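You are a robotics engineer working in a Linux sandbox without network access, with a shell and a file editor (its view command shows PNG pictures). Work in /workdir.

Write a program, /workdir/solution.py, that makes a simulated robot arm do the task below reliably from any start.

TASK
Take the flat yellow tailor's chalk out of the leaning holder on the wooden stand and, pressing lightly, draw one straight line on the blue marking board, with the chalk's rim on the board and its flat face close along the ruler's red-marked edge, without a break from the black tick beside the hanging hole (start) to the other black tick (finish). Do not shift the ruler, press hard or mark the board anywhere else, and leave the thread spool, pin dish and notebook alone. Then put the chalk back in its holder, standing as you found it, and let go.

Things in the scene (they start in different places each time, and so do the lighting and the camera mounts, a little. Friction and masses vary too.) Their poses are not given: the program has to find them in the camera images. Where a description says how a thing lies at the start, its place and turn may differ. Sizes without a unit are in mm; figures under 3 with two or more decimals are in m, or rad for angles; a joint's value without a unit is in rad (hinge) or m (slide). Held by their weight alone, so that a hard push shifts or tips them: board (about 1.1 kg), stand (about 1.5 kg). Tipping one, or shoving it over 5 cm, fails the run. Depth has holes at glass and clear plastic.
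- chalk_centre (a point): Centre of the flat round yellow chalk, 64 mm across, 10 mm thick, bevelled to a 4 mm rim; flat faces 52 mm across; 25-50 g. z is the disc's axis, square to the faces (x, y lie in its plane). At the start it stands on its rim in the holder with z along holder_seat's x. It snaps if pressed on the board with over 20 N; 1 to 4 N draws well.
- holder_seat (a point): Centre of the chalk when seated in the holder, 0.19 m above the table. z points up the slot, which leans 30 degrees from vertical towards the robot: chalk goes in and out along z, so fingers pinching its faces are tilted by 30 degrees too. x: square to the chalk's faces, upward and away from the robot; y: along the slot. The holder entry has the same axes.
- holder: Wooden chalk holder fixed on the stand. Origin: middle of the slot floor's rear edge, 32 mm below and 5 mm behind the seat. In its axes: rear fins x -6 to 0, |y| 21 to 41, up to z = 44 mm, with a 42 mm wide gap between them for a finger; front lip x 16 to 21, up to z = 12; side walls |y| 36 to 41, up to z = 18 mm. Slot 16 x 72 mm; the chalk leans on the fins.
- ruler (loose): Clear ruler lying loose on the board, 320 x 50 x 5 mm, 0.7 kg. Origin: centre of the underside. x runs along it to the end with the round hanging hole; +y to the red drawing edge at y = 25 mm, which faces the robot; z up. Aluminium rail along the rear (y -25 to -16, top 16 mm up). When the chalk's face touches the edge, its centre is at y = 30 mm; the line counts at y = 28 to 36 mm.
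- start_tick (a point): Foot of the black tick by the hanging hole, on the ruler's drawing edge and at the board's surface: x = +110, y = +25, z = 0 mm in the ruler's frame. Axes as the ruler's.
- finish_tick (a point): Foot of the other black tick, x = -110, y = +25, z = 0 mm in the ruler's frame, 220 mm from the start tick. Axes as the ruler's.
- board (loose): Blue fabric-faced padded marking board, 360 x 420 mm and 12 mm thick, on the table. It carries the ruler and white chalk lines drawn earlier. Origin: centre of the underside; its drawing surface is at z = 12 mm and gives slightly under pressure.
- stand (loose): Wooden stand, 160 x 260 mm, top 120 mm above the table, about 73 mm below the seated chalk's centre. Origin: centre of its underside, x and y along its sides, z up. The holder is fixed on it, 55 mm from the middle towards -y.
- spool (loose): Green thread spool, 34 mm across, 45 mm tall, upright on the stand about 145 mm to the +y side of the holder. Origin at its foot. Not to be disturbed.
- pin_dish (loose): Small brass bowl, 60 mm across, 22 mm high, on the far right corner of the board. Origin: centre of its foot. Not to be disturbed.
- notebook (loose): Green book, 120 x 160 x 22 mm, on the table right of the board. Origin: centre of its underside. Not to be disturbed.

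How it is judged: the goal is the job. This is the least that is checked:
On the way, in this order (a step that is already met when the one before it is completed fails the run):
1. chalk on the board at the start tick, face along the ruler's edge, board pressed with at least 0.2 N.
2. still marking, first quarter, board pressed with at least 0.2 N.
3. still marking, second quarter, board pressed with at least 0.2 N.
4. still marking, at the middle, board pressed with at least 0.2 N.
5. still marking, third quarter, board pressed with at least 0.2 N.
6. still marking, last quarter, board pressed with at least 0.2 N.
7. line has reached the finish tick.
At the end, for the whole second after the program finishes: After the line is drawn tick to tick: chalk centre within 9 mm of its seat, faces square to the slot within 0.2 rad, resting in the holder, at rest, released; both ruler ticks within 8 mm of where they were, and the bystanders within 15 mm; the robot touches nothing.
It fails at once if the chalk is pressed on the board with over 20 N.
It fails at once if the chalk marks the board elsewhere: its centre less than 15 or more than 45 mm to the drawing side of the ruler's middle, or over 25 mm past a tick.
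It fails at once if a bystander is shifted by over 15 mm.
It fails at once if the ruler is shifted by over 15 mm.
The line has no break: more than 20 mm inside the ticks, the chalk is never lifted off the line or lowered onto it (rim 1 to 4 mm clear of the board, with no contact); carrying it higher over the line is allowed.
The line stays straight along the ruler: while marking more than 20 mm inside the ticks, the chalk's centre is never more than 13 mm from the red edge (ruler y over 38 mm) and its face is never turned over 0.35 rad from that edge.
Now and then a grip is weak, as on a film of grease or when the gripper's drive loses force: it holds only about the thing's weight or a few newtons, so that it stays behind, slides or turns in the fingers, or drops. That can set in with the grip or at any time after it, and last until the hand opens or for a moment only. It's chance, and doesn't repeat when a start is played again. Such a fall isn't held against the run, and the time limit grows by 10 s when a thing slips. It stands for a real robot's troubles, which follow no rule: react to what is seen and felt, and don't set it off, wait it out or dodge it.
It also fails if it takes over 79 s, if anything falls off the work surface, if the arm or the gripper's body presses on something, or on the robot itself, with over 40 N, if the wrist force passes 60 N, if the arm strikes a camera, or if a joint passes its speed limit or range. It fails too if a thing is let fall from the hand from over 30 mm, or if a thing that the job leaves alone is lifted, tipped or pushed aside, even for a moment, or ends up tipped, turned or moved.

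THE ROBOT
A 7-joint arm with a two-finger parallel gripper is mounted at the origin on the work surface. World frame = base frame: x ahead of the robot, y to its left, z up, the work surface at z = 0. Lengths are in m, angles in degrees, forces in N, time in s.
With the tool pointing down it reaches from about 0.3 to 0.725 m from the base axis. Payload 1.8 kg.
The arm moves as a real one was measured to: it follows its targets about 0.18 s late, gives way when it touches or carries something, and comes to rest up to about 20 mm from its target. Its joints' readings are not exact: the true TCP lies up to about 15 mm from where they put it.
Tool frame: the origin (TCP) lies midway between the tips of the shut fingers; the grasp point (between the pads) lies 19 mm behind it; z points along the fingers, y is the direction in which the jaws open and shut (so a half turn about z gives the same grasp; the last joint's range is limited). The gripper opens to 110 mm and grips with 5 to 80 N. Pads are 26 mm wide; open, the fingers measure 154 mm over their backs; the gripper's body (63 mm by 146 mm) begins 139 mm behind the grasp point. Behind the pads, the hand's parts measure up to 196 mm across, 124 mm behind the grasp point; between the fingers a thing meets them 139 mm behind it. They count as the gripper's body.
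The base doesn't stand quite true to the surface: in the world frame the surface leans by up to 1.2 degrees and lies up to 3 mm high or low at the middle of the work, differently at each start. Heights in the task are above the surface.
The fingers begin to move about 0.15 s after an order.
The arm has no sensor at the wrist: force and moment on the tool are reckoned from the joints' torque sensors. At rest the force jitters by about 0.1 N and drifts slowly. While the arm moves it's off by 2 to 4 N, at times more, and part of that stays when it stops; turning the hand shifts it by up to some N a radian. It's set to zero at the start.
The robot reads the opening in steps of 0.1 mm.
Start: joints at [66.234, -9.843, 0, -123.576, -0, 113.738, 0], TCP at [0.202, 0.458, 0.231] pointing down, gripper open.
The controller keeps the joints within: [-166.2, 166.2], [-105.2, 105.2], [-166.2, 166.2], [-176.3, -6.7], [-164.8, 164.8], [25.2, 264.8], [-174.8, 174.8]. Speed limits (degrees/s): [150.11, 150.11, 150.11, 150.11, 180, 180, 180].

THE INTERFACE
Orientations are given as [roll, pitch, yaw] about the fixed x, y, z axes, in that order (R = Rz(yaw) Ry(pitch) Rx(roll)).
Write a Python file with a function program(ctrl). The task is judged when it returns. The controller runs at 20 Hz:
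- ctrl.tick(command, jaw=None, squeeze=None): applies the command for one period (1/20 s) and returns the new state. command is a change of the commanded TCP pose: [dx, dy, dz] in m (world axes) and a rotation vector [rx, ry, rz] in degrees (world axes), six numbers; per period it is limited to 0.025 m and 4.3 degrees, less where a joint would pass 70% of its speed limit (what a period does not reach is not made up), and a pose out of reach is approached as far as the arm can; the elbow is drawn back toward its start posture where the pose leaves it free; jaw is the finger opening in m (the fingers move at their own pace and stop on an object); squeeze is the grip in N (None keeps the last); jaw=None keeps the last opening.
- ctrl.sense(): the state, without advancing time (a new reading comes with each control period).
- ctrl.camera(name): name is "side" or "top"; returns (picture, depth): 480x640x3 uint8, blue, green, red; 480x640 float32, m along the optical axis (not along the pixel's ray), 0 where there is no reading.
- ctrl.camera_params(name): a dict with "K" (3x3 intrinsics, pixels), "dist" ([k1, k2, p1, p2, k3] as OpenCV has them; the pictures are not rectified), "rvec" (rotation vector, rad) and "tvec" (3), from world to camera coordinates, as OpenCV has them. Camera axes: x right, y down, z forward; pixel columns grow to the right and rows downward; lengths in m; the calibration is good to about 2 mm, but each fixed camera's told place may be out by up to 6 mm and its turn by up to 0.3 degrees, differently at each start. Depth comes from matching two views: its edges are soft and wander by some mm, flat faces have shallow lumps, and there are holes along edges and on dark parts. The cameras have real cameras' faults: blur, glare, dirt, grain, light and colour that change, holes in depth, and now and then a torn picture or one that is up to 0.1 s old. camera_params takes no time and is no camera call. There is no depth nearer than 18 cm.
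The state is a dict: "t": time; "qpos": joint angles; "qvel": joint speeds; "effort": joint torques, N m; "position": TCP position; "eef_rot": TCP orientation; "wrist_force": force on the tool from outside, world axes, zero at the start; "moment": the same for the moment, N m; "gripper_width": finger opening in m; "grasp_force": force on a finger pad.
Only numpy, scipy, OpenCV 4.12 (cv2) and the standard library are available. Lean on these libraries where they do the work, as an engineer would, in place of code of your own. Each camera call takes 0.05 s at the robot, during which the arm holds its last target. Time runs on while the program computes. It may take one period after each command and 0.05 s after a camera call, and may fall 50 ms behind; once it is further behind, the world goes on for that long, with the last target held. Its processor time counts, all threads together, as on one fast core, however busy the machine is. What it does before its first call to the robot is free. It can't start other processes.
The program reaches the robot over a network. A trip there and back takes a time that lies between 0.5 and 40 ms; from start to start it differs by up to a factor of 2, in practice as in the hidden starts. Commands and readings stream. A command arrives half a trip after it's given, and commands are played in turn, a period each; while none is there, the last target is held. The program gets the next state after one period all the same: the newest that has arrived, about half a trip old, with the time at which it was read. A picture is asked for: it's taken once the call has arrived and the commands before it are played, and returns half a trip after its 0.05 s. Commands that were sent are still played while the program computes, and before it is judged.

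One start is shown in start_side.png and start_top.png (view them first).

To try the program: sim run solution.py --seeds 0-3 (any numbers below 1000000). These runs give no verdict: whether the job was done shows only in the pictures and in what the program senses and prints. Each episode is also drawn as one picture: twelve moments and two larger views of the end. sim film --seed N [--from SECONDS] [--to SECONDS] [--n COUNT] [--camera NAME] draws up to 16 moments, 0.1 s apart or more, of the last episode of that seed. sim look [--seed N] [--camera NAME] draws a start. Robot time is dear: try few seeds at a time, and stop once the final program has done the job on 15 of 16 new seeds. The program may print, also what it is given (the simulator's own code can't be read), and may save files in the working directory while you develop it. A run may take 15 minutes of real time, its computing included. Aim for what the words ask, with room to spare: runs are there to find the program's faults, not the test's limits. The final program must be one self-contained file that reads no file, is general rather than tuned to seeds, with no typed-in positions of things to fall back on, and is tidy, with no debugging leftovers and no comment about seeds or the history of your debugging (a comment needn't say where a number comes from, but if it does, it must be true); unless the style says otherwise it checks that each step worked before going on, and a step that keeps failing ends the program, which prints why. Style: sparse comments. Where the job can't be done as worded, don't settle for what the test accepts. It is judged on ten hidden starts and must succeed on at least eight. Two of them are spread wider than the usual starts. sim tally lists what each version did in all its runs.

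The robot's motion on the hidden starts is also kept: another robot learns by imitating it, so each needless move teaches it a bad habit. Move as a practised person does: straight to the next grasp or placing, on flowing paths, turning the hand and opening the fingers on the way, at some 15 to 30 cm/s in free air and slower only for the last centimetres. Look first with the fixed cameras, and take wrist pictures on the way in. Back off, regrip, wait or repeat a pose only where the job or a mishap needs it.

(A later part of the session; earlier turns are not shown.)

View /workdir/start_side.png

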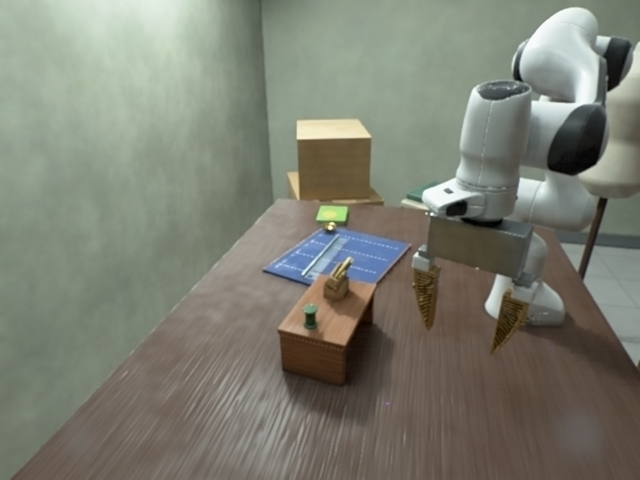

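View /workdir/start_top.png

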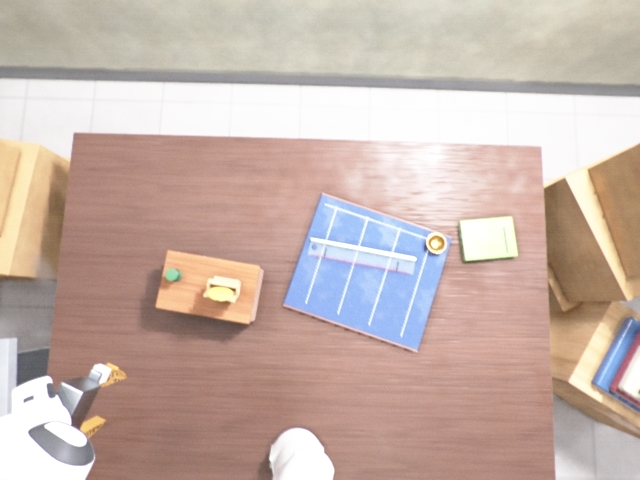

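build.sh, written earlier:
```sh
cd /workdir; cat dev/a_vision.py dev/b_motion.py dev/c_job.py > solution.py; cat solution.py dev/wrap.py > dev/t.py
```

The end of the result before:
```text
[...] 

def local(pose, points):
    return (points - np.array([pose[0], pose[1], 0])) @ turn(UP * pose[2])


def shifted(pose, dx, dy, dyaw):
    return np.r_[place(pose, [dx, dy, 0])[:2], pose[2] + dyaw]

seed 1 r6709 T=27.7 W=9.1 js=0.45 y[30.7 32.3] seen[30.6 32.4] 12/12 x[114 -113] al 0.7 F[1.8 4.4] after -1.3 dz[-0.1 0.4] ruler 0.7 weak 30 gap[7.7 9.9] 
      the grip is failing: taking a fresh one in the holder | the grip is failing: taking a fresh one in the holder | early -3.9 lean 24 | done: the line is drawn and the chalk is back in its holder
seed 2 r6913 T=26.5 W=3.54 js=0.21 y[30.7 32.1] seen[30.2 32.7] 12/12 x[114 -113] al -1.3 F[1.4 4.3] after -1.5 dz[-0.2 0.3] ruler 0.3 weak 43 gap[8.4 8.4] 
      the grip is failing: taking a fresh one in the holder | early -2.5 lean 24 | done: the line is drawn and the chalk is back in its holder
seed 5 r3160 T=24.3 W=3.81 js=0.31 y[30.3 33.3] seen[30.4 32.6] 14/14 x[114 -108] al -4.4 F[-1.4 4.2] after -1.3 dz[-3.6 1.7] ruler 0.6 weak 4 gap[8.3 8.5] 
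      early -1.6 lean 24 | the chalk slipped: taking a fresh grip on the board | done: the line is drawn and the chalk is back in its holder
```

```bash
cd /workdir && sh dev/build.sh && cat solution.py
```

```bash
cd /workdir && sim run dev/t.py --seeds 200-207 > dev/o.txt; python3 dev/summ.py dev/o.txt
```

```text
"""Take the chalk from its holder, draw a line along the ruler and put the chalk back.

All poses are in a table frame: the world frame levelled so that the table is z = 0.
A flat pose is (x, y, yaw). Lengths are in m, angles in rad.
"""
from collections import deque

import cv2
import numpy as np
from scipy.ndimage import uniform_filter1d
from scipy.optimize import least_squares
from scipy.spatial.transform import Rotation

cv2.setNumThreads(1)

DT = 0.05
UP = np.array([0.0, 0.0, 1.0])

RADIUS = 0.032
BOARD_TOP = 0.012
RULER_TOP = 0.017
STAND_TOP = 0.120
SEAT = np.array([-0.0117, -0.055, 0.193])  # in the stand's frame
SLOT_LEAN = np.radians(30)
TICK = 0.110
EDGE_Y = 0.025

CENTRED = np.array([0, 0, -0.008])  # the chalk's centre in the tool frame, in a good grip
SQUEEZE = 30
FIRM = 0.85 * SQUEEZE
OPEN = 0.032
PEN_LEAN = np.radians(24)  # about the chalk's axis, so that the top camera sees past the wrist
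LINE_Y = 0.0315
OVERRUN = 0.004
LEEWAY = 0.013  # how far below its expected height the board may be met
PRESS = 2.7
DRAG = 0.5  # friction of chalk on the board
DRAW_SPEED = 0.04


class Failure(Exception):
    pass


class Dropped(Exception):
    """The fingers have shut on nothing."""


def norm(v):
    return float(np.linalg.norm(v))


def unit(v):
    return v / norm(v)


def turn(rotvec):
    return cv2.Rodrigues(np.asarray(rotvec, float))[0]


def rotvec_of(R):
    return Rotation.from_matrix(R).as_rotvec()


def place(pose, points):
    return np.asarray(points) @ turn(UP * pose[2]).T + [pose[0], pose[1], 0]


def local(pose, points):
    return (points - np.array([pose[0], pose[1], 0])) @ turn(UP * pose[2])


def shifted(pose, dx, dy, dyaw):
    return np.r_[place(pose, [dx, dy, 0])[:2], pose[2] + dyaw]


def peak(values, at):
    """Where the sampled values are greatest, between samples."""
    i = int(np.clip(np.argmax(values), 1, len(values) - 2))
    a, b, c = values[i - 1:i + 2]
    return at[i] + (at[1] - at[0]) * np.clip(0.5 * (a - c) / min(a - 2 * b + c, -1e-9), -1, 1)


def cuboid(xs, ys, zs):
    return np.array([(x, y, z) for x in xs for y in ys for z in zs])


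# Convex parts in tool axes; a finger's y counts from its pad.
DISC = np.array([(r * np.cos(a), y, r * np.sin(a)) for a in np.arange(24) * np.pi / 12
                 for y, r in ((-0.005, 0.026), (-0.002, RADIUS), (0.002, RADIUS), (0.005, 0.026))])
FINGER = np.array([(side * x, y, z) for side in (-1, 1) for x, y, z in (
    (0.009, 0, 0), (0.009, 0.002, 0), (0.012, 0.017, -0.032), (0.013, 0.035, -0.08),
    (0.013, 0.038, -0.118), (0.013, 0, -0.118))])
KNUCKLE = cuboid((-0.016, 0.016), (0.011, 0.041), (-0.139, -0.117))
BODY = cuboid((-0.0315, 0.0315), (-0.073, 0.073), (-0.228, -0.158))


def pair(part, p, R, gap):
    return [((part + [0, gap / 2, 0]) * [1, side, 1]) @ R.T + p for side in (-1, 1)]


# ---------------------------------------------------------------- vision

class Camera:
    def __init__(self, params):
        self.K, self.dist = np.array(params["K"]), np.array(params["dist"])
        self.R = turn(params["rvec"])
        self.centre = -self.R.T @ np.ravel(params["tvec"])
        pixels = np.dstack(np.meshgrid(np.arange(640.0), np.arange(480.0))).reshape(-1, 1, 2)
        xy = cv2.undistortPoints(pixels, self.K, self.dist).reshape(480, 640, 2)
        self.rays = np.dstack([xy, np.ones((480, 640))]).astype(np.float32)

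    def move(self, R, t):
        self.R, self.centre = self.R @ R.T, R @ self.centre + t

    def cloud(self, depth, win=np.s_[:, :]):
        """Points in the table frame; NaN where there is no depth."""
        d = np.where(depth[win] > 0, depth[win], np.nan)
        return (self.rays[win] * d[..., None]) @ self.R + self.centre

    def on_plane(self, win, z):
        rays = self.rays[win] @ self.R
        return self.centre + rays * (z - self.centre[2]) / rays[..., 2:]

    def project(self, points):
        q = (points - self.centre) @ self.R.T
        uv = cv2.projectPoints(q.reshape(-1, 3), np.zeros(3), np.zeros(3), self.K, self.dist)[0]
        return uv.reshape(q.shape[:-1] + (2,))

    def patch(self, image, pose, xs, ys, z):
        x, y = np.meshgrid(xs, ys)
        uv = self.project(place(pose, np.dstack([x, y, np.full_like(x, z)])))
        return cv2.remap(image, uv.astype(np.float32), None, cv2.INTER_LINEAR)

    def window(self, points, pad):
        uv = self.project(np.atleast_2d(points))
        u0, v0 = np.maximum(uv.min(0).astype(int) - pad, 0)
        u1, v1 = np.minimum(uv.max(0).astype(int) + pad, [640, 480])
        return np.s_[v0:v1, u0:u1]

    def silhouette(self, parts, win):
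        rows, cols = win
        size = (cols.stop - cols.start, rows.stop - rows.start)
        mask = np.zeros((size[1] * 4, size[0] * 4), np.uint8)
        for part in parts:
            uv = (self.project(part) - [cols.start, rows.start] + 0.5) * 4 - 0.5
            cv2.fillConvexPoly(mask, cv2.convexHull(np.int32(np.round(uv * 16))), 255, shift=4)
        return cv2.resize(mask, size, interpolation=cv2.INTER_AREA).astype(np.float32) / 255


def merge(frames):
    depths = np.array([depth for _, depth in frames])
    count = (depths > 0).sum(0)
    depth = np.where(2 * count > len(frames), depths.sum(0) / np.maximum(count, 1), 0)
    return np.mean([image for image, _ in frames], 0, dtype=np.float32), depth.astype(np.float32)


def blobs(mask, least):
    n, labels, stats, _ = cv2.connectedComponentsWithStats(mask.astype(np.uint8))
    return [labels == i for i in range(1, n) if stats[i, cv2.CC_STAT_AREA] > least]


def grown(mask, size):
    return cv2.dilate(mask.astype(np.uint8), np.ones((size, size))) > 0


def blur(image, sigma):
    return cv2.GaussianBlur(image, (0, 0), sigma)


def rectangle(points):
    """Flat pose, width and length of the enclosing rectangle; the pose's x is the short side."""
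    (x, y), (w, h), yaw = cv2.minAreaRect(points[:, :2].astype(np.float32))
    if w > h:
        w, h, yaw = h, w, yaw + 90
    return np.array([x, y, np.radians((yaw + 90) % 180 - 90)]), w, h


def level(cam, depth):
    """Move the camera into the table frame and return that rigid motion."""
    P = cam.cloud(depth, np.s_[::4, ::4]).reshape(-1, 3)
    P = P[(abs(P[:, 2]) < 0.035) & (abs(P[:, 0] - 0.5) < 0.35) & (abs(P[:, 1]) < 0.6)]
    if len(P) < 500:
        raise Failure("the table is not in view")
    A = np.c_[P[:, :2], np.ones(len(P))]
    keep = np.ones(len(P), bool)
    for tolerance in (0.012, 0.008, 0.005, 0.004, 0.003, 0.003):
        plane = np.linalg.lstsq(A[keep], P[keep, 2], rcond=None)[0]
        keep = abs(P[:, 2] - A @ plane) < tolerance
    R, t = turn([-plane[1], plane[0], 0]), -plane[2] * UP
    cam.move(R, t)
    return R, t


def stand_top(cloud):
    for blob in blobs(abs(cloud[..., 2] - STAND_TOP) < 0.008, 1000):
        pose, w, h = rectangle(cloud[blob])
        if abs(w - 0.16) < 0.02 and abs(h - 0.26) < 0.03:
            return pose, cloud[blob]
    raise Failure("the stand was not found")


def find_stand(cam, image, depth):
    pose = stand_top(cam.cloud(depth))[0]
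    d = np.arange(-0.006, 0.0061, 0.0005)
    span = np.linspace(-0.055, 0.055, 30)

    def edge(xs, ys, axis):
        profile = cam.patch(image, pose, xs, ys, STAND_TOP).mean(axis)
        return peak(np.linalg.norm(np.gradient(profile, axis=0), axis=1), d)

    sides = np.array([[edge(x + d, y + span, 0) for y in (-0.065, 0.065)] for x in (-0.08, 0.08)])
    ends = [edge(span, y + d, 1) for y in (-0.13, 0.13)]
    return shifted(pose, sides.mean(), np.mean(ends), np.mean(sides[:, 0] - sides[:, 1]) / 0.13)


def align_on_stand(cam, depth, stand):
    """Shift the side camera so that it sees the stand where the top camera does."""
    cloud = cam.cloud(depth)
    top = local(stand, stand_top(cloud)[1])
    rows = [top[abs(top[:, 1] - y) < 0.0075, 0] for y in np.arange(-0.11, 0.12, 0.015)]
    middles = [(r.min() + r.max()) / 2 for r in rows if len(r) and np.ptp(r) > 0.145]
    P = local(stand, cloud.reshape(-1, 3))
    end = P[(abs(P - [0, 0.13, 0.07]) < [0.06, 0.025, 0.035]).all(1), 1]
    if len(middles) < 3 or len(end) < 50:
        raise Failure("the side camera has no clear view of the stand")
    cam.move(np.eye(3), -turn(UP * stand[2]) @ [np.median(middles), np.median(end) - 0.13, 0])


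def densest(values, width):
    """Middle of the window of that width which holds the most values, and their number."""
    values = np.sort(values)
    counts = np.searchsorted(values, values + width) - np.arange(len(values))
    i = counts.argmax()
    return (values[i] + values[i + counts[i] - 1]) / 2, counts[i]


def ruler_hole(cam, depth):
    """Rough pose of the hole that the clear ruler leaves in the depth; other holes may touch it."""
    hole = cv2.morphologyEx((depth == 0).astype(np.uint8), cv2.MORPH_CLOSE, np.ones((3, 3)))
    for blob in blobs(cv2.morphologyEx(hole, cv2.MORPH_OPEN, np.ones((3, 3))), 600):
        P = cam.on_plane(blob, RULER_TOP)
        if norm(P.mean(0)) > 0.9:
            continue
        yaw = max(np.radians(np.arange(0, 180)), key=lambda a: densest(P @ [-np.sin(a), np.cos(a), 0], 0.041)[1])
        Q = local((0, 0, yaw), P)
        y = densest(Q[:, 1], 0.043)[0]
        strip = Q[abs(Q[:, 1] - y) < 0.022, 0]
        x, count = densest(strip, 0.32)
        area = count * ((cam.centre[2] - RULER_TOP) / cam.K[0, 0]) ** 2
        if area > 0.75 * 0.32 * 0.041 and np.ptp(strip) > 0.29 and count > 0.5 * len(P):
            return shifted((0, 0, yaw), x, y - 0.004, 0)
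    raise Failure("the ruler was not found")


def find_ruler(cam, image, depth):
    """Refine the pose on the red edge, the hole's border there and the black ticks."""
    pose = ruler_hole(cam, depth)
    step = 0.0005
    d = np.arange(-0.012, 0.0121, step)
    xs = np.linspace(-0.14, 0.14, 160)
    x = np.tile(xs.reshape(8, -1).mean(1), 2)

    def profiles(picture):
        return cam.patch(picture, pose, xs, d + EDGE_Y, RULER_TOP).reshape(len(d), 8, -1).mean(2).T

    redness, hole = image[..., 2] - image[..., 1], (depth == 0).astype(np.float32)
    for _ in range(2):
        y = np.r_[[peak(p, d) + 0.0014 for p in profiles(redness)],
                  [d[0] + 0.0008 + step * p.sum() / max(p[:8].mean(), 0.5) for p in profiles(hole)]]
        fit = least_squares(lambda c: c[0] * x + c[1] - y, [0, np.median(y)], loss="soft_l1", f_scale=0.0005)
        ticks = sum(cam.patch(image, pose, at + d, np.linspace(-0.005, 0.018, 16), RULER_TOP)
                    for at in (-TICK, TICK))
        pose = shifted(pose, peak(-ticks.mean((0, 2)), d), fit.x[1], fit.x[0])
    if np.median(abs(fit.fun)) > 0.002:
        raise Failure("the ruler's edge is not clear in the picture")
    return pose


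def see_hand(cam, depth, p, R, gap):
    """True TCP from the open fingers' outline and range in the depth, or None."""
    reach = 12
    steps = np.arange(-reach, reach + 1.0)
    inner = np.s_[reach:-reach, reach:-reach]
    for _ in range(3):
        fingers, knuckles = pair(FINGER, p, R, gap), pair(KNUCKLE, p, R, gap)
        win = cam.window(np.vstack(fingers + knuckles), reach + 6)
        Q = (cam.cloud(depth, win) - p) @ R
        near = (abs(Q - [0, 0, -0.0875]) < [0.04, gap / 2 + 0.065, 0.1025]).all(2)
        seen = np.where(depth[win] > 0, near, 0.35).astype(np.float32)
        model = cam.silhouette(fingers + knuckles + [BODY @ R.T + p], win)
        use = grown(cam.silhouette(fingers, win) > 0.5, 11)[inner].astype(np.float32)
        cost = cv2.matchTemplate(blur(seen, 1.2), blur(model, 1.2)[inner], cv2.TM_SQDIFF, mask=use)
        row, col = np.unravel_index(cost.argmin(), cost.shape)
        sight = p - 0.05 * R[:, 2] - cam.centre
        shift = cam.R.T @ [peak(-cost[row], steps), peak(-cost[:, col], steps), 0]
        shift *= cam.R[2] @ sight / cam.K[0, 0]
        flank = cam.silhouette([f[(f - p) @ R[:, 0] > 0] for f in fingers], win)
        flank = np.roll(~grown(flank < 0.9, 4), (row - reach, col - reach), (0, 1)) & near
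        if flank.sum() < 30:
            return None
        p = p + shift + sight * (np.median(Q[flank][:, 0]) - 0.013 - shift @ R[:, 0]) / (sight @ R[:, 0])
    return p if cost.min() < 0.05 * use.sum() else None


def yellowness(image):
    blue, warm = image[..., 0].astype(np.float32), image[..., 1:].mean(2, dtype=np.float32)
    return (warm - blue) / (warm + blue + 10)


def see_chalk(cam, frame, empty, c, p, R, gap):
    """Centre of the held chalk over the board, given its height c[2], or None."""
    image, depth = frame
    reach = 8
    inner = np.s_[reach:-reach, reach:-reach]
    win = cam.window(c, 25)
    seen, back = (y / (y.std() + 1e-4) for y in (yellowness(image[win]), yellowness(empty[win])))
    free = ~grown(cam.cloud(depth, win)[..., 2] > c[2] + 0.1, 7)
    across = unit(R[:, 1] * [1, 1, 0])
    axes = np.array([np.cross(across, UP), across])
    pixels = (cam.project(c + 0.001 * axes) - cam.project(c)) / 0.001

    def layers(offset):
        fingers = pair(FINGER, p + offset @ axes, R, gap)
        if (cam.centre - c) @ across > 0:
            fingers.reverse()
        near, far = (cam.silhouette([f], win) for f in fingers)
        disc = cam.silhouette([DISC @ R.T + c + offset @ axes], win) * (1 - near)
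        return blur(disc, 0.9), blur(np.minimum(near + far * (1 - disc), 1), 0.9)

    def slope(layer):
        return -np.dstack(np.gradient(layer)[::-1]) @ pixels.T

    disc, fingers = layers(np.zeros(2))
    score = cv2.matchTemplate(seen, (disc + 0.8 * fingers)[inner], cv2.TM_CCOEFF_NORMED,
                              mask=grown(disc > 0.3, 9)[inner].astype(np.float32))
    row, col = np.unravel_index(np.nan_to_num(score, posinf=0).argmax(), score.shape)
    offset = np.linalg.solve(pixels.T, [col - reach, row - reach])
    for _ in range(5):
        disc, fingers = layers(offset)
        use = free & grown(disc > 0.3, 9)
        if disc[use].sum() < 20:
            return None
        rest = 1 - disc - fingers
        A = np.dstack([disc, fingers, rest, rest * back])[use]
        k = np.linalg.lstsq(A, seen[use], rcond=None)[0]
        ground = (k[2] + k[3] * back)[..., None]
        # The chalk may slide along the pads, so the fingers only count across them.
        M = np.c_[A, ((k[0] - ground) * slope(disc) + (k[1] - ground) * slope(fingers) * [0, 1])[use]]
        step = np.linalg.solve(M.T @ M + np.diag([1e-3] * 4 + [1e3, 1e3]), M.T @ seen[use])[4:]
        offset += np.clip(step, -0.004, 0.004)
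    contrast = k[0] - ground[use].mean()
    clear = contrast > max(0.4, 3 * np.std(seen[use] - A @ k)) and norm(step) < 0.0015
    return c + offset @ axes if clear else None


def is_seated(cam, depth, seat, R):
    """Whether the chalk's upper face lies where it does when it leans in the holder."""
    win = cam.window(seat, 20)
    face = cam.silhouette([DISC * [0.65, 0, 0.65] @ R.T + seat + 0.005 * R[:, 1]], win) > 0.5
    off = (cam.cloud(depth, win)[face] - seat) @ R[:, 1] - 0.005
    off = off[off < 0.03]  # neither holes nor the hand
    return len(off) > 10 and np.percentile(off, 10) > -0.008 and np.median(off) < 0.011
< truncated lines 364-522 >
...min(v + ACCELERATION * DT * (0.5 if s < slow[0] else 1), np.interp(s, arc, top))
            if length - s < slow[1]:
                astray = norm(np.cross(self.err, unit(path[:, -1] - path[:, -2])))
                v = min(v, 0.06 / (1 + (astray / 0.004) ** 4) + 0.01)
            s = min(s + v * DT, length)
            f = np.clip((s - straight[0]) / turning, 0, 1)
            self.step(np.array([np.interp(s, arc, axis) for axis in path]),
                      turn(spin * f * f * (3 - 2 * f)) @ R0, jaw=jaw)
            if stop and stop():
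                return True
        return False

    def settle(self, tolerance, limit=0.7):
        end = self.t + limit
        while self.t < end and max(norm(self.ref - self.raw), 0.1 * norm(self.model_speed)) > tolerance:
            self.step()

    def halt(self):
        """Stay where the arm has been stopped."""
        self.ref, self.model = self.raw.copy(), self.raw.copy()
        self.model_speed, self.err, self.speed = np.zeros(3), np.zeros(3), np.zeros(6)
        self.sent = deque([(self.t, self.ref)], maxlen=8)

    def free_force(self):
        return np.median([force for _, _, force in list(self.history)[-20:-4]], 0)

    def touches(self, direction, free, least=1.2):
        """The force reading alone is too noisy: the tip must also have stalled behind its goal."""
        push = (free - self.mean_force(2)) @ direction
        speed = (self.raw - self.raw_at(self.t - 0.1)) @ direction / 0.1
        behind = self.err @ direction
        return speed < 0.005 and behind > 0.0015 and push > least or push > least + 5

    def close(self):
        """Shut the fingers; True if they hold something as thick as the chalk, firmly."""
        for jaw in np.arange(self.gap - 0.004, 0.007, -0.004):
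            self.step(jaw=jaw, servo=(0, 0, 0))
        for _ in range(12):
            self.step(jaw=0.0, servo=(0, 0, 0))
            if min(list(self.grips)[-2:]) > FIRM or self.gap < 0.003:
                break
        self.holding, self.closed_gap = self.gap > 0.005, self.gap
        return self.holding and self.gap < 0.012 and self.grips[-1] > FIRM

    def release(self, gap):
        self.holding = False
        for _ in range(20):
            self.step(jaw=gap, servo=(0, 0, 0))
            if self.gap > gap - 0.003:
                return
        raise Failure("the fingers do not open")

    def grip_is_weak(self):
        return max(self.grips) < FIRM


# ---------------------------------------------------------------- the job

class Job:
    def __init__(self, ctrl):
        for tries_left in (2, 1, 0):
            try:
                self.survey(ctrl)
                break
            except Failure:
                if not tries_left:
                    raise
        self.axes = turn(UP * self.ruler[2])
        self.in_hand = CENTRED
        # Lean less where the arm would have to stretch out straight.
        for lean in np.linspace(PEN_LEAN, 0, 13):
            self.pen_R = turn(self.axes[:, 1] * lean) @ (self.axes * [1, -1, -1])
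            if stretch(self.at_ruler(TICK + OVERRUN, LINE_Y, 0.05), self.pen_R) < 0.703:
                break
        self.slot_bias = self.arm.bias
        self.no_load, self.drawn = 0.0, False

    def survey(self, ctrl):
        self.top, self.side = Camera(ctrl.camera_params("top")), Camera(ctrl.camera_params("side"))
        self.empty, depth = merge([ctrl.camera("top") for _ in range(4)])
        side_depth = merge([ctrl.camera("side") for _ in range(3)])[1]
        to_table = level(self.top, depth)
        level(self.side, side_depth)
        stand = find_stand(self.top, self.empty, depth)
        align_on_stand(self.side, side_depth, stand)
        self.ruler = find_ruler(self.top, self.empty, depth)
        self.seat = place(stand, SEAT)
        self.slot = turn(UP * stand[2]) @ turn([0, -SLOT_LEAN, 0])
        self.slot_R = self.slot[:, [1, 0, 2]] * [1, 1, -1]
        if not is_seated(self.top, depth, self.seat, self.slot_R):
            raise Failure("the chalk is not in its holder")
        self.arm = arm = Arm(ctrl, to_table)
        p = see_hand(self.side, side_depth, arm.p - 0.008 * UP, arm.R, arm.gap)
        if p is not None:
            arm.bias = p - arm.raw

    def at_slot(self, x, z):
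        """TCP that puts the chalk's centre at (x, 0, z) from its seat."""
        return self.seat + self.slot @ [x, 0, z] - self.slot_R @ self.in_hand

    def at_ruler(self, x, y, clear):
        """TCP that puts the chalk at (x, y) in the ruler's frame, its rim clear above the board."""
        return place(self.ruler, [x, y, BOARD_TOP + RADIUS + clear]) - self.pen_R @ self.in_hand

    def chalk(self):
        """The chalk's place as at_ruler takes it."""
        return local(self.ruler, self.arm.p + self.arm.R @ self.in_hand) - (BOARD_TOP + RADIUS) * UP

    def past_stand(self):
        return (0.7 * self.at_ruler(TICK, LINE_Y, 0) + 0.3 * self.seat) * [1, 1, 0] + 0.2 * UP

    def agreed(self, measure, tolerance, what):
        """Mean of two measurements that agree, since a picture can be torn or stale."""
        found = []
        for _ in range(8):
            new = measure()
            if new is None:
                continue
            for old in found:
                if norm(new - old) < tolerance:
                    return (new + old) / 2
            found.append(new)
        raise Failure(f"could not see {what}")

    def hand_error(self):
        arm = self.arm
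        (_, depth), raw = arm.look("side")
        seen = see_hand(self.side, depth, raw + arm.bias, arm.R, arm.gap)
        return None if seen is None else seen - raw - arm.bias

    def chalk_error(self):
        arm = self.arm
        frame, raw = arm.look("top")
        p = raw + arm.bias
        c = p + arm.R @ self.in_hand
        seen = see_chalk(self.top, frame, self.empty, c, p, arm.R, arm.gap)
        return None if seen is None else seen - c

    def chalk_is_seated(self):
        return any(is_seated(self.top, self.arm.look("top")[0][1], self.seat, self.slot_R) for _ in range(3))

    def has_slid(self):
        """The pads sink in deeper as the chalk slides towards their tips."""
        return self.arm.closed_gap - self.arm.gap > 0.00025

    def approach(self):
        self.arm.move([self.at_slot(0.003, 0.11), self.at_slot(0.003, 0.066)], self.slot_R,
                      straight=(0, 0.03), jaw=OPEN)
        self.arm.settle(0.006)

    def pick(self):
        """From above the holder or from around the chalk; True once it is firmly in hand."""
        arm = self.arm
        way = [self.at_slot(0.003, 0)]
        if norm(arm.p - self.seat) > 0.04:
            arm.bias = self.slot_bias = arm.bias + self.agreed(self.hand_error, 0.003, "the fingers")
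            way.insert(0, self.at_slot(0.003, 0.04))
        free = arm.mean_force(2)
        if arm.move(way, speed=0.12, slow=(0, 0.025), stop=lambda: norm(arm.mean_force(2) - free) > 7):
            arm.halt()
            return False
        arm.settle(0.002)
        if not arm.close():
            arm.release(OPEN)
            return False
        return True

    def carry(self):
        """To just above the start tick; False if the grip failed while the chalk was still over its holder."""
        arm = self.arm

        def failing():
            return norm(arm.p - self.seat) < 0.06 and (arm.grip_is_weak() or arm.closed_gap - arm.gap > 0.0008)

        above = [self.at_ruler(TICK + OVERRUN, LINE_Y + 0.002, clear) for clear in (0.07, 0.03)]
        if arm.move([self.at_slot(0.011, 0.07), self.past_stand(), *above], self.pen_R,
                    slow=(0.02, 0), straight=(0.05, 0.03), stop=failing):
            print("the grip is failing: taking a fresh one in the holder")
            arm.settle(0.004)
            self.seat_chalk([self.at_slot(0.006, 0.6 * norm(arm.goal - self.at_slot(0, 0)))])
            return False
        arm.settle(0.006)
        arm.bias = arm.bias + self.agreed(self.chalk_error, 0.002, "the chalk in the fingers")
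        return True

    def touch_down(self):
        arm = self.arm
        start = arm.goal
        target = self.at_ruler(TICK + OVERRUN, LINE_Y + (0.002 if self.has_slid() else 0), 0)
        z, steps, felt = start[2], 0, False
        while not felt and self.chalk()[2] > -LEEWAY:
            if z < target[2] - 2 * LEEWAY:
                raise Failure("the hand does not come down to the board")
            steps += 1
            z -= np.clip(2.5 * (z - target[2]), 0.014, min(0.01 * steps + 0.01, 0.045)) * DT
            arm.step(np.r_[(start + (target - start) * min(steps / 8, 1))[:2], z])
            felt = steps > 5 and arm.touches(-UP, arm.free_force())
        self.no_load = arm.free_force()[2]

        # An early touch means that the chalk has slid down the fingers; none, that it is sliding up them.
        early = self.chalk()[2] if felt else -LEEWAY / 2
        centre = arm.p + arm.R @ self.in_hand
        sight = self.top.centre - centre
        if early > 0.003:
            self.in_hand = self.in_hand + [0, 0, early]
        arm.bias = centre - early * sight / sight[2] - arm.R @ self.in_hand - arm.raw
        if early > 0.008 or not felt:
            self.regrip()

    def regrip(self):
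        """Take a fresh grip while the chalk stands on the board between the fingers."""
        arm = self.arm
        print("the chalk slipped: taking a fresh grip on the board")
        arm.halt()
        self.note_on_board()
        error = self.chalk_error()
        x = self.chalk()[0] + (0 if error is None else error @ self.axes[:, 0])
        self.in_hand, trim = CENTRED, arm.trim
        for _ in range(3):
            arm.release(0.02)
            arm.move([self.at_ruler(x, LINE_Y, 0)], speed=0.03)
            arm.settle(0.0015, 0.4)
            if arm.close():
                self.note_on_board()
                arm.trim = trim
                return
        raise Failure("no firm grip on the chalk on the board")

    def note_on_board(self):
        """The chalk stands on the board, whatever the hand's height: that fixes its place in the fingers."""
        self.in_hand = self.in_hand - self.arm.R.T @ UP * self.chalk()[2]

    def stroke(self):
        """Draw on from where the chalk stands; False if it slips in the fingers before the finish."""
        arm = self.arm
        arm.halt()
        x, _, board = self.chalk()
        press, speed, lag = PRESS, 0.0, 0.0
        last = looked = arm.t
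        lags = [0.0, 0.0]
        while self.chalk()[0] + lag > -TICK - OVERRUN + 0.001:
            dt, last = max(arm.t - last, DT), arm.t
            here, _, height = self.chalk()
            if height < board - 0.003 or np.abs(lags[-2:]).min() > 0.009 or arm.grip_is_weak():
                return False
            if here - x > 0.025:
                raise Failure("the chalk is stuck on the line")
            board += np.clip(height - board, -0.001 * dt, 0.001 * dt)
            # The force reading may drift, so it trims the push within bounds, and eases it only at speed.
            short = PRESS - (arm.F[2] - self.no_load)
            if speed > 0.03 or short > 0:
                press = np.clip(press + 0.7 * short * dt, PRESS - 1.0, PRESS + 1.5)
            left = max(x + lag + TICK + OVERRUN, 0)
            speed = min(speed + 0.03 * dt, DRAW_SPEED, np.sqrt(0.012 ** 2 + 0.12 * left))
            x -= speed * dt
            push = -self.axes @ [DRAG * PRESS * min(speed / 0.005, 1), 0, press]
            arm.step(self.at_ruler(x, LINE_Y, board), servo=(1, 1, 0), push=push)
            if arm.t - looked > 0.5:
                looked = arm.t
                error = self.chalk_error()
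                if error is not None:
                    along, across, _ = error @ self.axes
                    arm.bias = arm.bias + 0.4 * np.clip(across, -0.002, 0.002) * self.axes[:, 1]
                    lags.append(along)
                    lag = np.median(lags[-7:])
        return True

    def draw(self):
        for _ in range(4):
            if self.stroke():
                self.drawn = True
                return
            self.regrip()
        raise Failure("the chalk keeps slipping on the line")

    def put_back(self):
        arm = self.arm
        arm.halt()
        lift = arm.goal + self.axes @ [0, 0.005, 0.045] - arm.bias + self.slot_bias
        arm.bias = self.slot_bias
        self.seat_chalk([lift, self.past_stand() + 0.03 * UP, self.at_slot(0.014, 0.085)])

    def seat_chalk(self, way):
        """Slide the chalk down the slot until it stops, and let go."""
        arm = self.arm
        down, free = -self.slot[:, 2], arm.mean_force(4)

        def bottomed():
            nonlocal free
            away = norm(arm.p + arm.R @ self.in_hand - self.seat)
            if away > 0.01:
                free = free + np.clip(arm.F - free, -0.08, 0.08)
            return away < 0.045 and arm.touches(down, free, 1.2 if away < 0.012 else 3.5)

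        stopped = arm.move([*way, self.at_slot(0.004, 0.004)], self.slot_R, slow=(0.008, 0.045),
                           straight=(0.03, 0.08), end_speed=0.014, stop=bottomed)
        if not stopped:
            for z in np.arange(0.003, -0.012, -0.0007):
                arm.step(self.at_slot(max(0.0025, z + 0.001), z))
                if bottomed():
                    break
        arm.halt()
        arm.release(OPEN)

    def withdraw(self):
        arm = self.arm
        self.in_hand = CENTRED
        arm.move([self.at_slot(0.003, 0.08)], self.slot_R, slow=(0.015, 0), jaw=OPEN)
        arm.settle(0.006)

    def attempt(self):
        """Take the chalk, draw the line unless that is done, and seat the chalk."""
        if self.pick():
            if self.drawn:
                self.seat_chalk([self.at_slot(0.003, 0.01)])
            elif self.carry():
                self.touch_down()
                self.draw()
                self.put_back()
            else:
                return  # the open fingers are still around the chalk
        self.withdraw()

    def after_drop(self):
        print("the chalk has left the fingers")
        self.arm.settle(0.006)
        if norm(self.arm.p - self.seat) > 0.12:
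            raise Failure("the chalk fell away from its holder")
        self.withdraw()
        if not self.chalk_is_seated():
            raise Failure("the chalk fell and is not in its holder")

    def run(self):
        self.approach()
        for _ in range(5):
            try:
                self.attempt()
            except Dropped:
                self.after_drop()
            if self.drawn and self.chalk_is_seated():
                return
        raise Failure("the chalk could not be " + ("seated in" if self.drawn else "taken from") + " its holder")


def program(ctrl):
    try:
        Job(ctrl).run()
        print("done: the line is drawn and the chalk is back in its holder")
    except Failure as why:
        print("stopped:", why)
```

```text
seed 200 r3774 T=22.3 W=3.71 js=0.47 y[29.6 32.4] seen[29.8 32.0] 12/12 x[114 -112] al 0.9 F[1.5 3.9] after -1.2 dz[-1.8 -0.0] ruler 0.4 weak 0 gap[8.4 8.4] 
      early -1.7 lean 22 | done: the line is drawn and the chalk is back in its holder
seed 201 r8053 T=22.4 W=5.18 js=0.27 y[30.9 31.8] seen[30.6 31.8] 12/12 x[114 -114] al 1.6 F[1.9 3.6] after -1.6 dz[-0.2 1.2] ruler 0.3 weak 0 gap[8.5 8.5] 
      early -6.4 lean 24 | done: the line is drawn and the chalk is back in its holder
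seed 202 r2122 T=22.0 W=4.47 js=0.31 y[30.1 32.7] seen[29.3 33.3] 12/12 x[113 -110] al -3.1 F[1.4 4.5] after -1.1 dz[-0.2 0.8] ruler 0.7 weak 0 gap[8.5 8.5] 
      early -5.8 lean 24 | done: the line is drawn and the chalk is back in its holder
seed 203 r4786 T=22.6 W=3.62 js=0.31 y[30.1 32.3] seen[29.9 32.1] 11/12 x[113 -112] al 0.4 F[1.2 3.7] after -0.9 dz[-0.2 2.9] ruler 0.5 weak 0 gap[8.5 8.5] 
      early -2.6 lean 24 | done: the line is drawn and the chalk is back in its holder
seed 204 r9576 T=25.1 W=6.05 js=0.29 y[30.7 32.4] seen[30.4 33.2] 12/12 x[114 -113] al 1.6 F[1.9 6.4] after -1.1 dz[-0.5 0.5] ruler 0.4 weak 30 gap[8.4 8.4] 
      the grip is failing: taking a fresh one in the holder | early -7.1 lean 24 | done: the line is drawn and the chalk is back in its holder
seed 205 r9825 T=22.7 W=4.17 js=0.38 y[30.2 32.6] seen[29.8 33.1] 12/12 x[114 -113] al 0.8 F[1.6 5.1] after -0.8 dz[-0.7 -0.1] ruler 0.6 weak 0 gap[8.4 8.4] 
      early -3.6 lean 24 | done: the line is drawn and the chalk is back in its holder
seed 206 r2456 T=22.8 W=5.59 js=0.28 y[30.7 31.8] seen[30.8 31.6] 12/12 x[114 -114] al 1.9 F[1.0 3.5] after -1.0 dz[-0.2 0.1] ruler 0.4 weak 0 gap[8.5 8.5] 
      early -7.9 lean 24 | done: the line is drawn and the chalk is back in its holder
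seed 207 r0684 T=22.0 W=3.44 js=0.3 y[30.6 32.2] seen[30.4 32.8] 12/12 x[114 -112] al 0.8 F[1.3 4.0] after -1.5 dz[-0.2 0.6] ruler 0.0 weak 0 gap[8.4 8.4] 
      early -2.7 lean 24 | done: the line is drawn and the chalk is back in its holder
```

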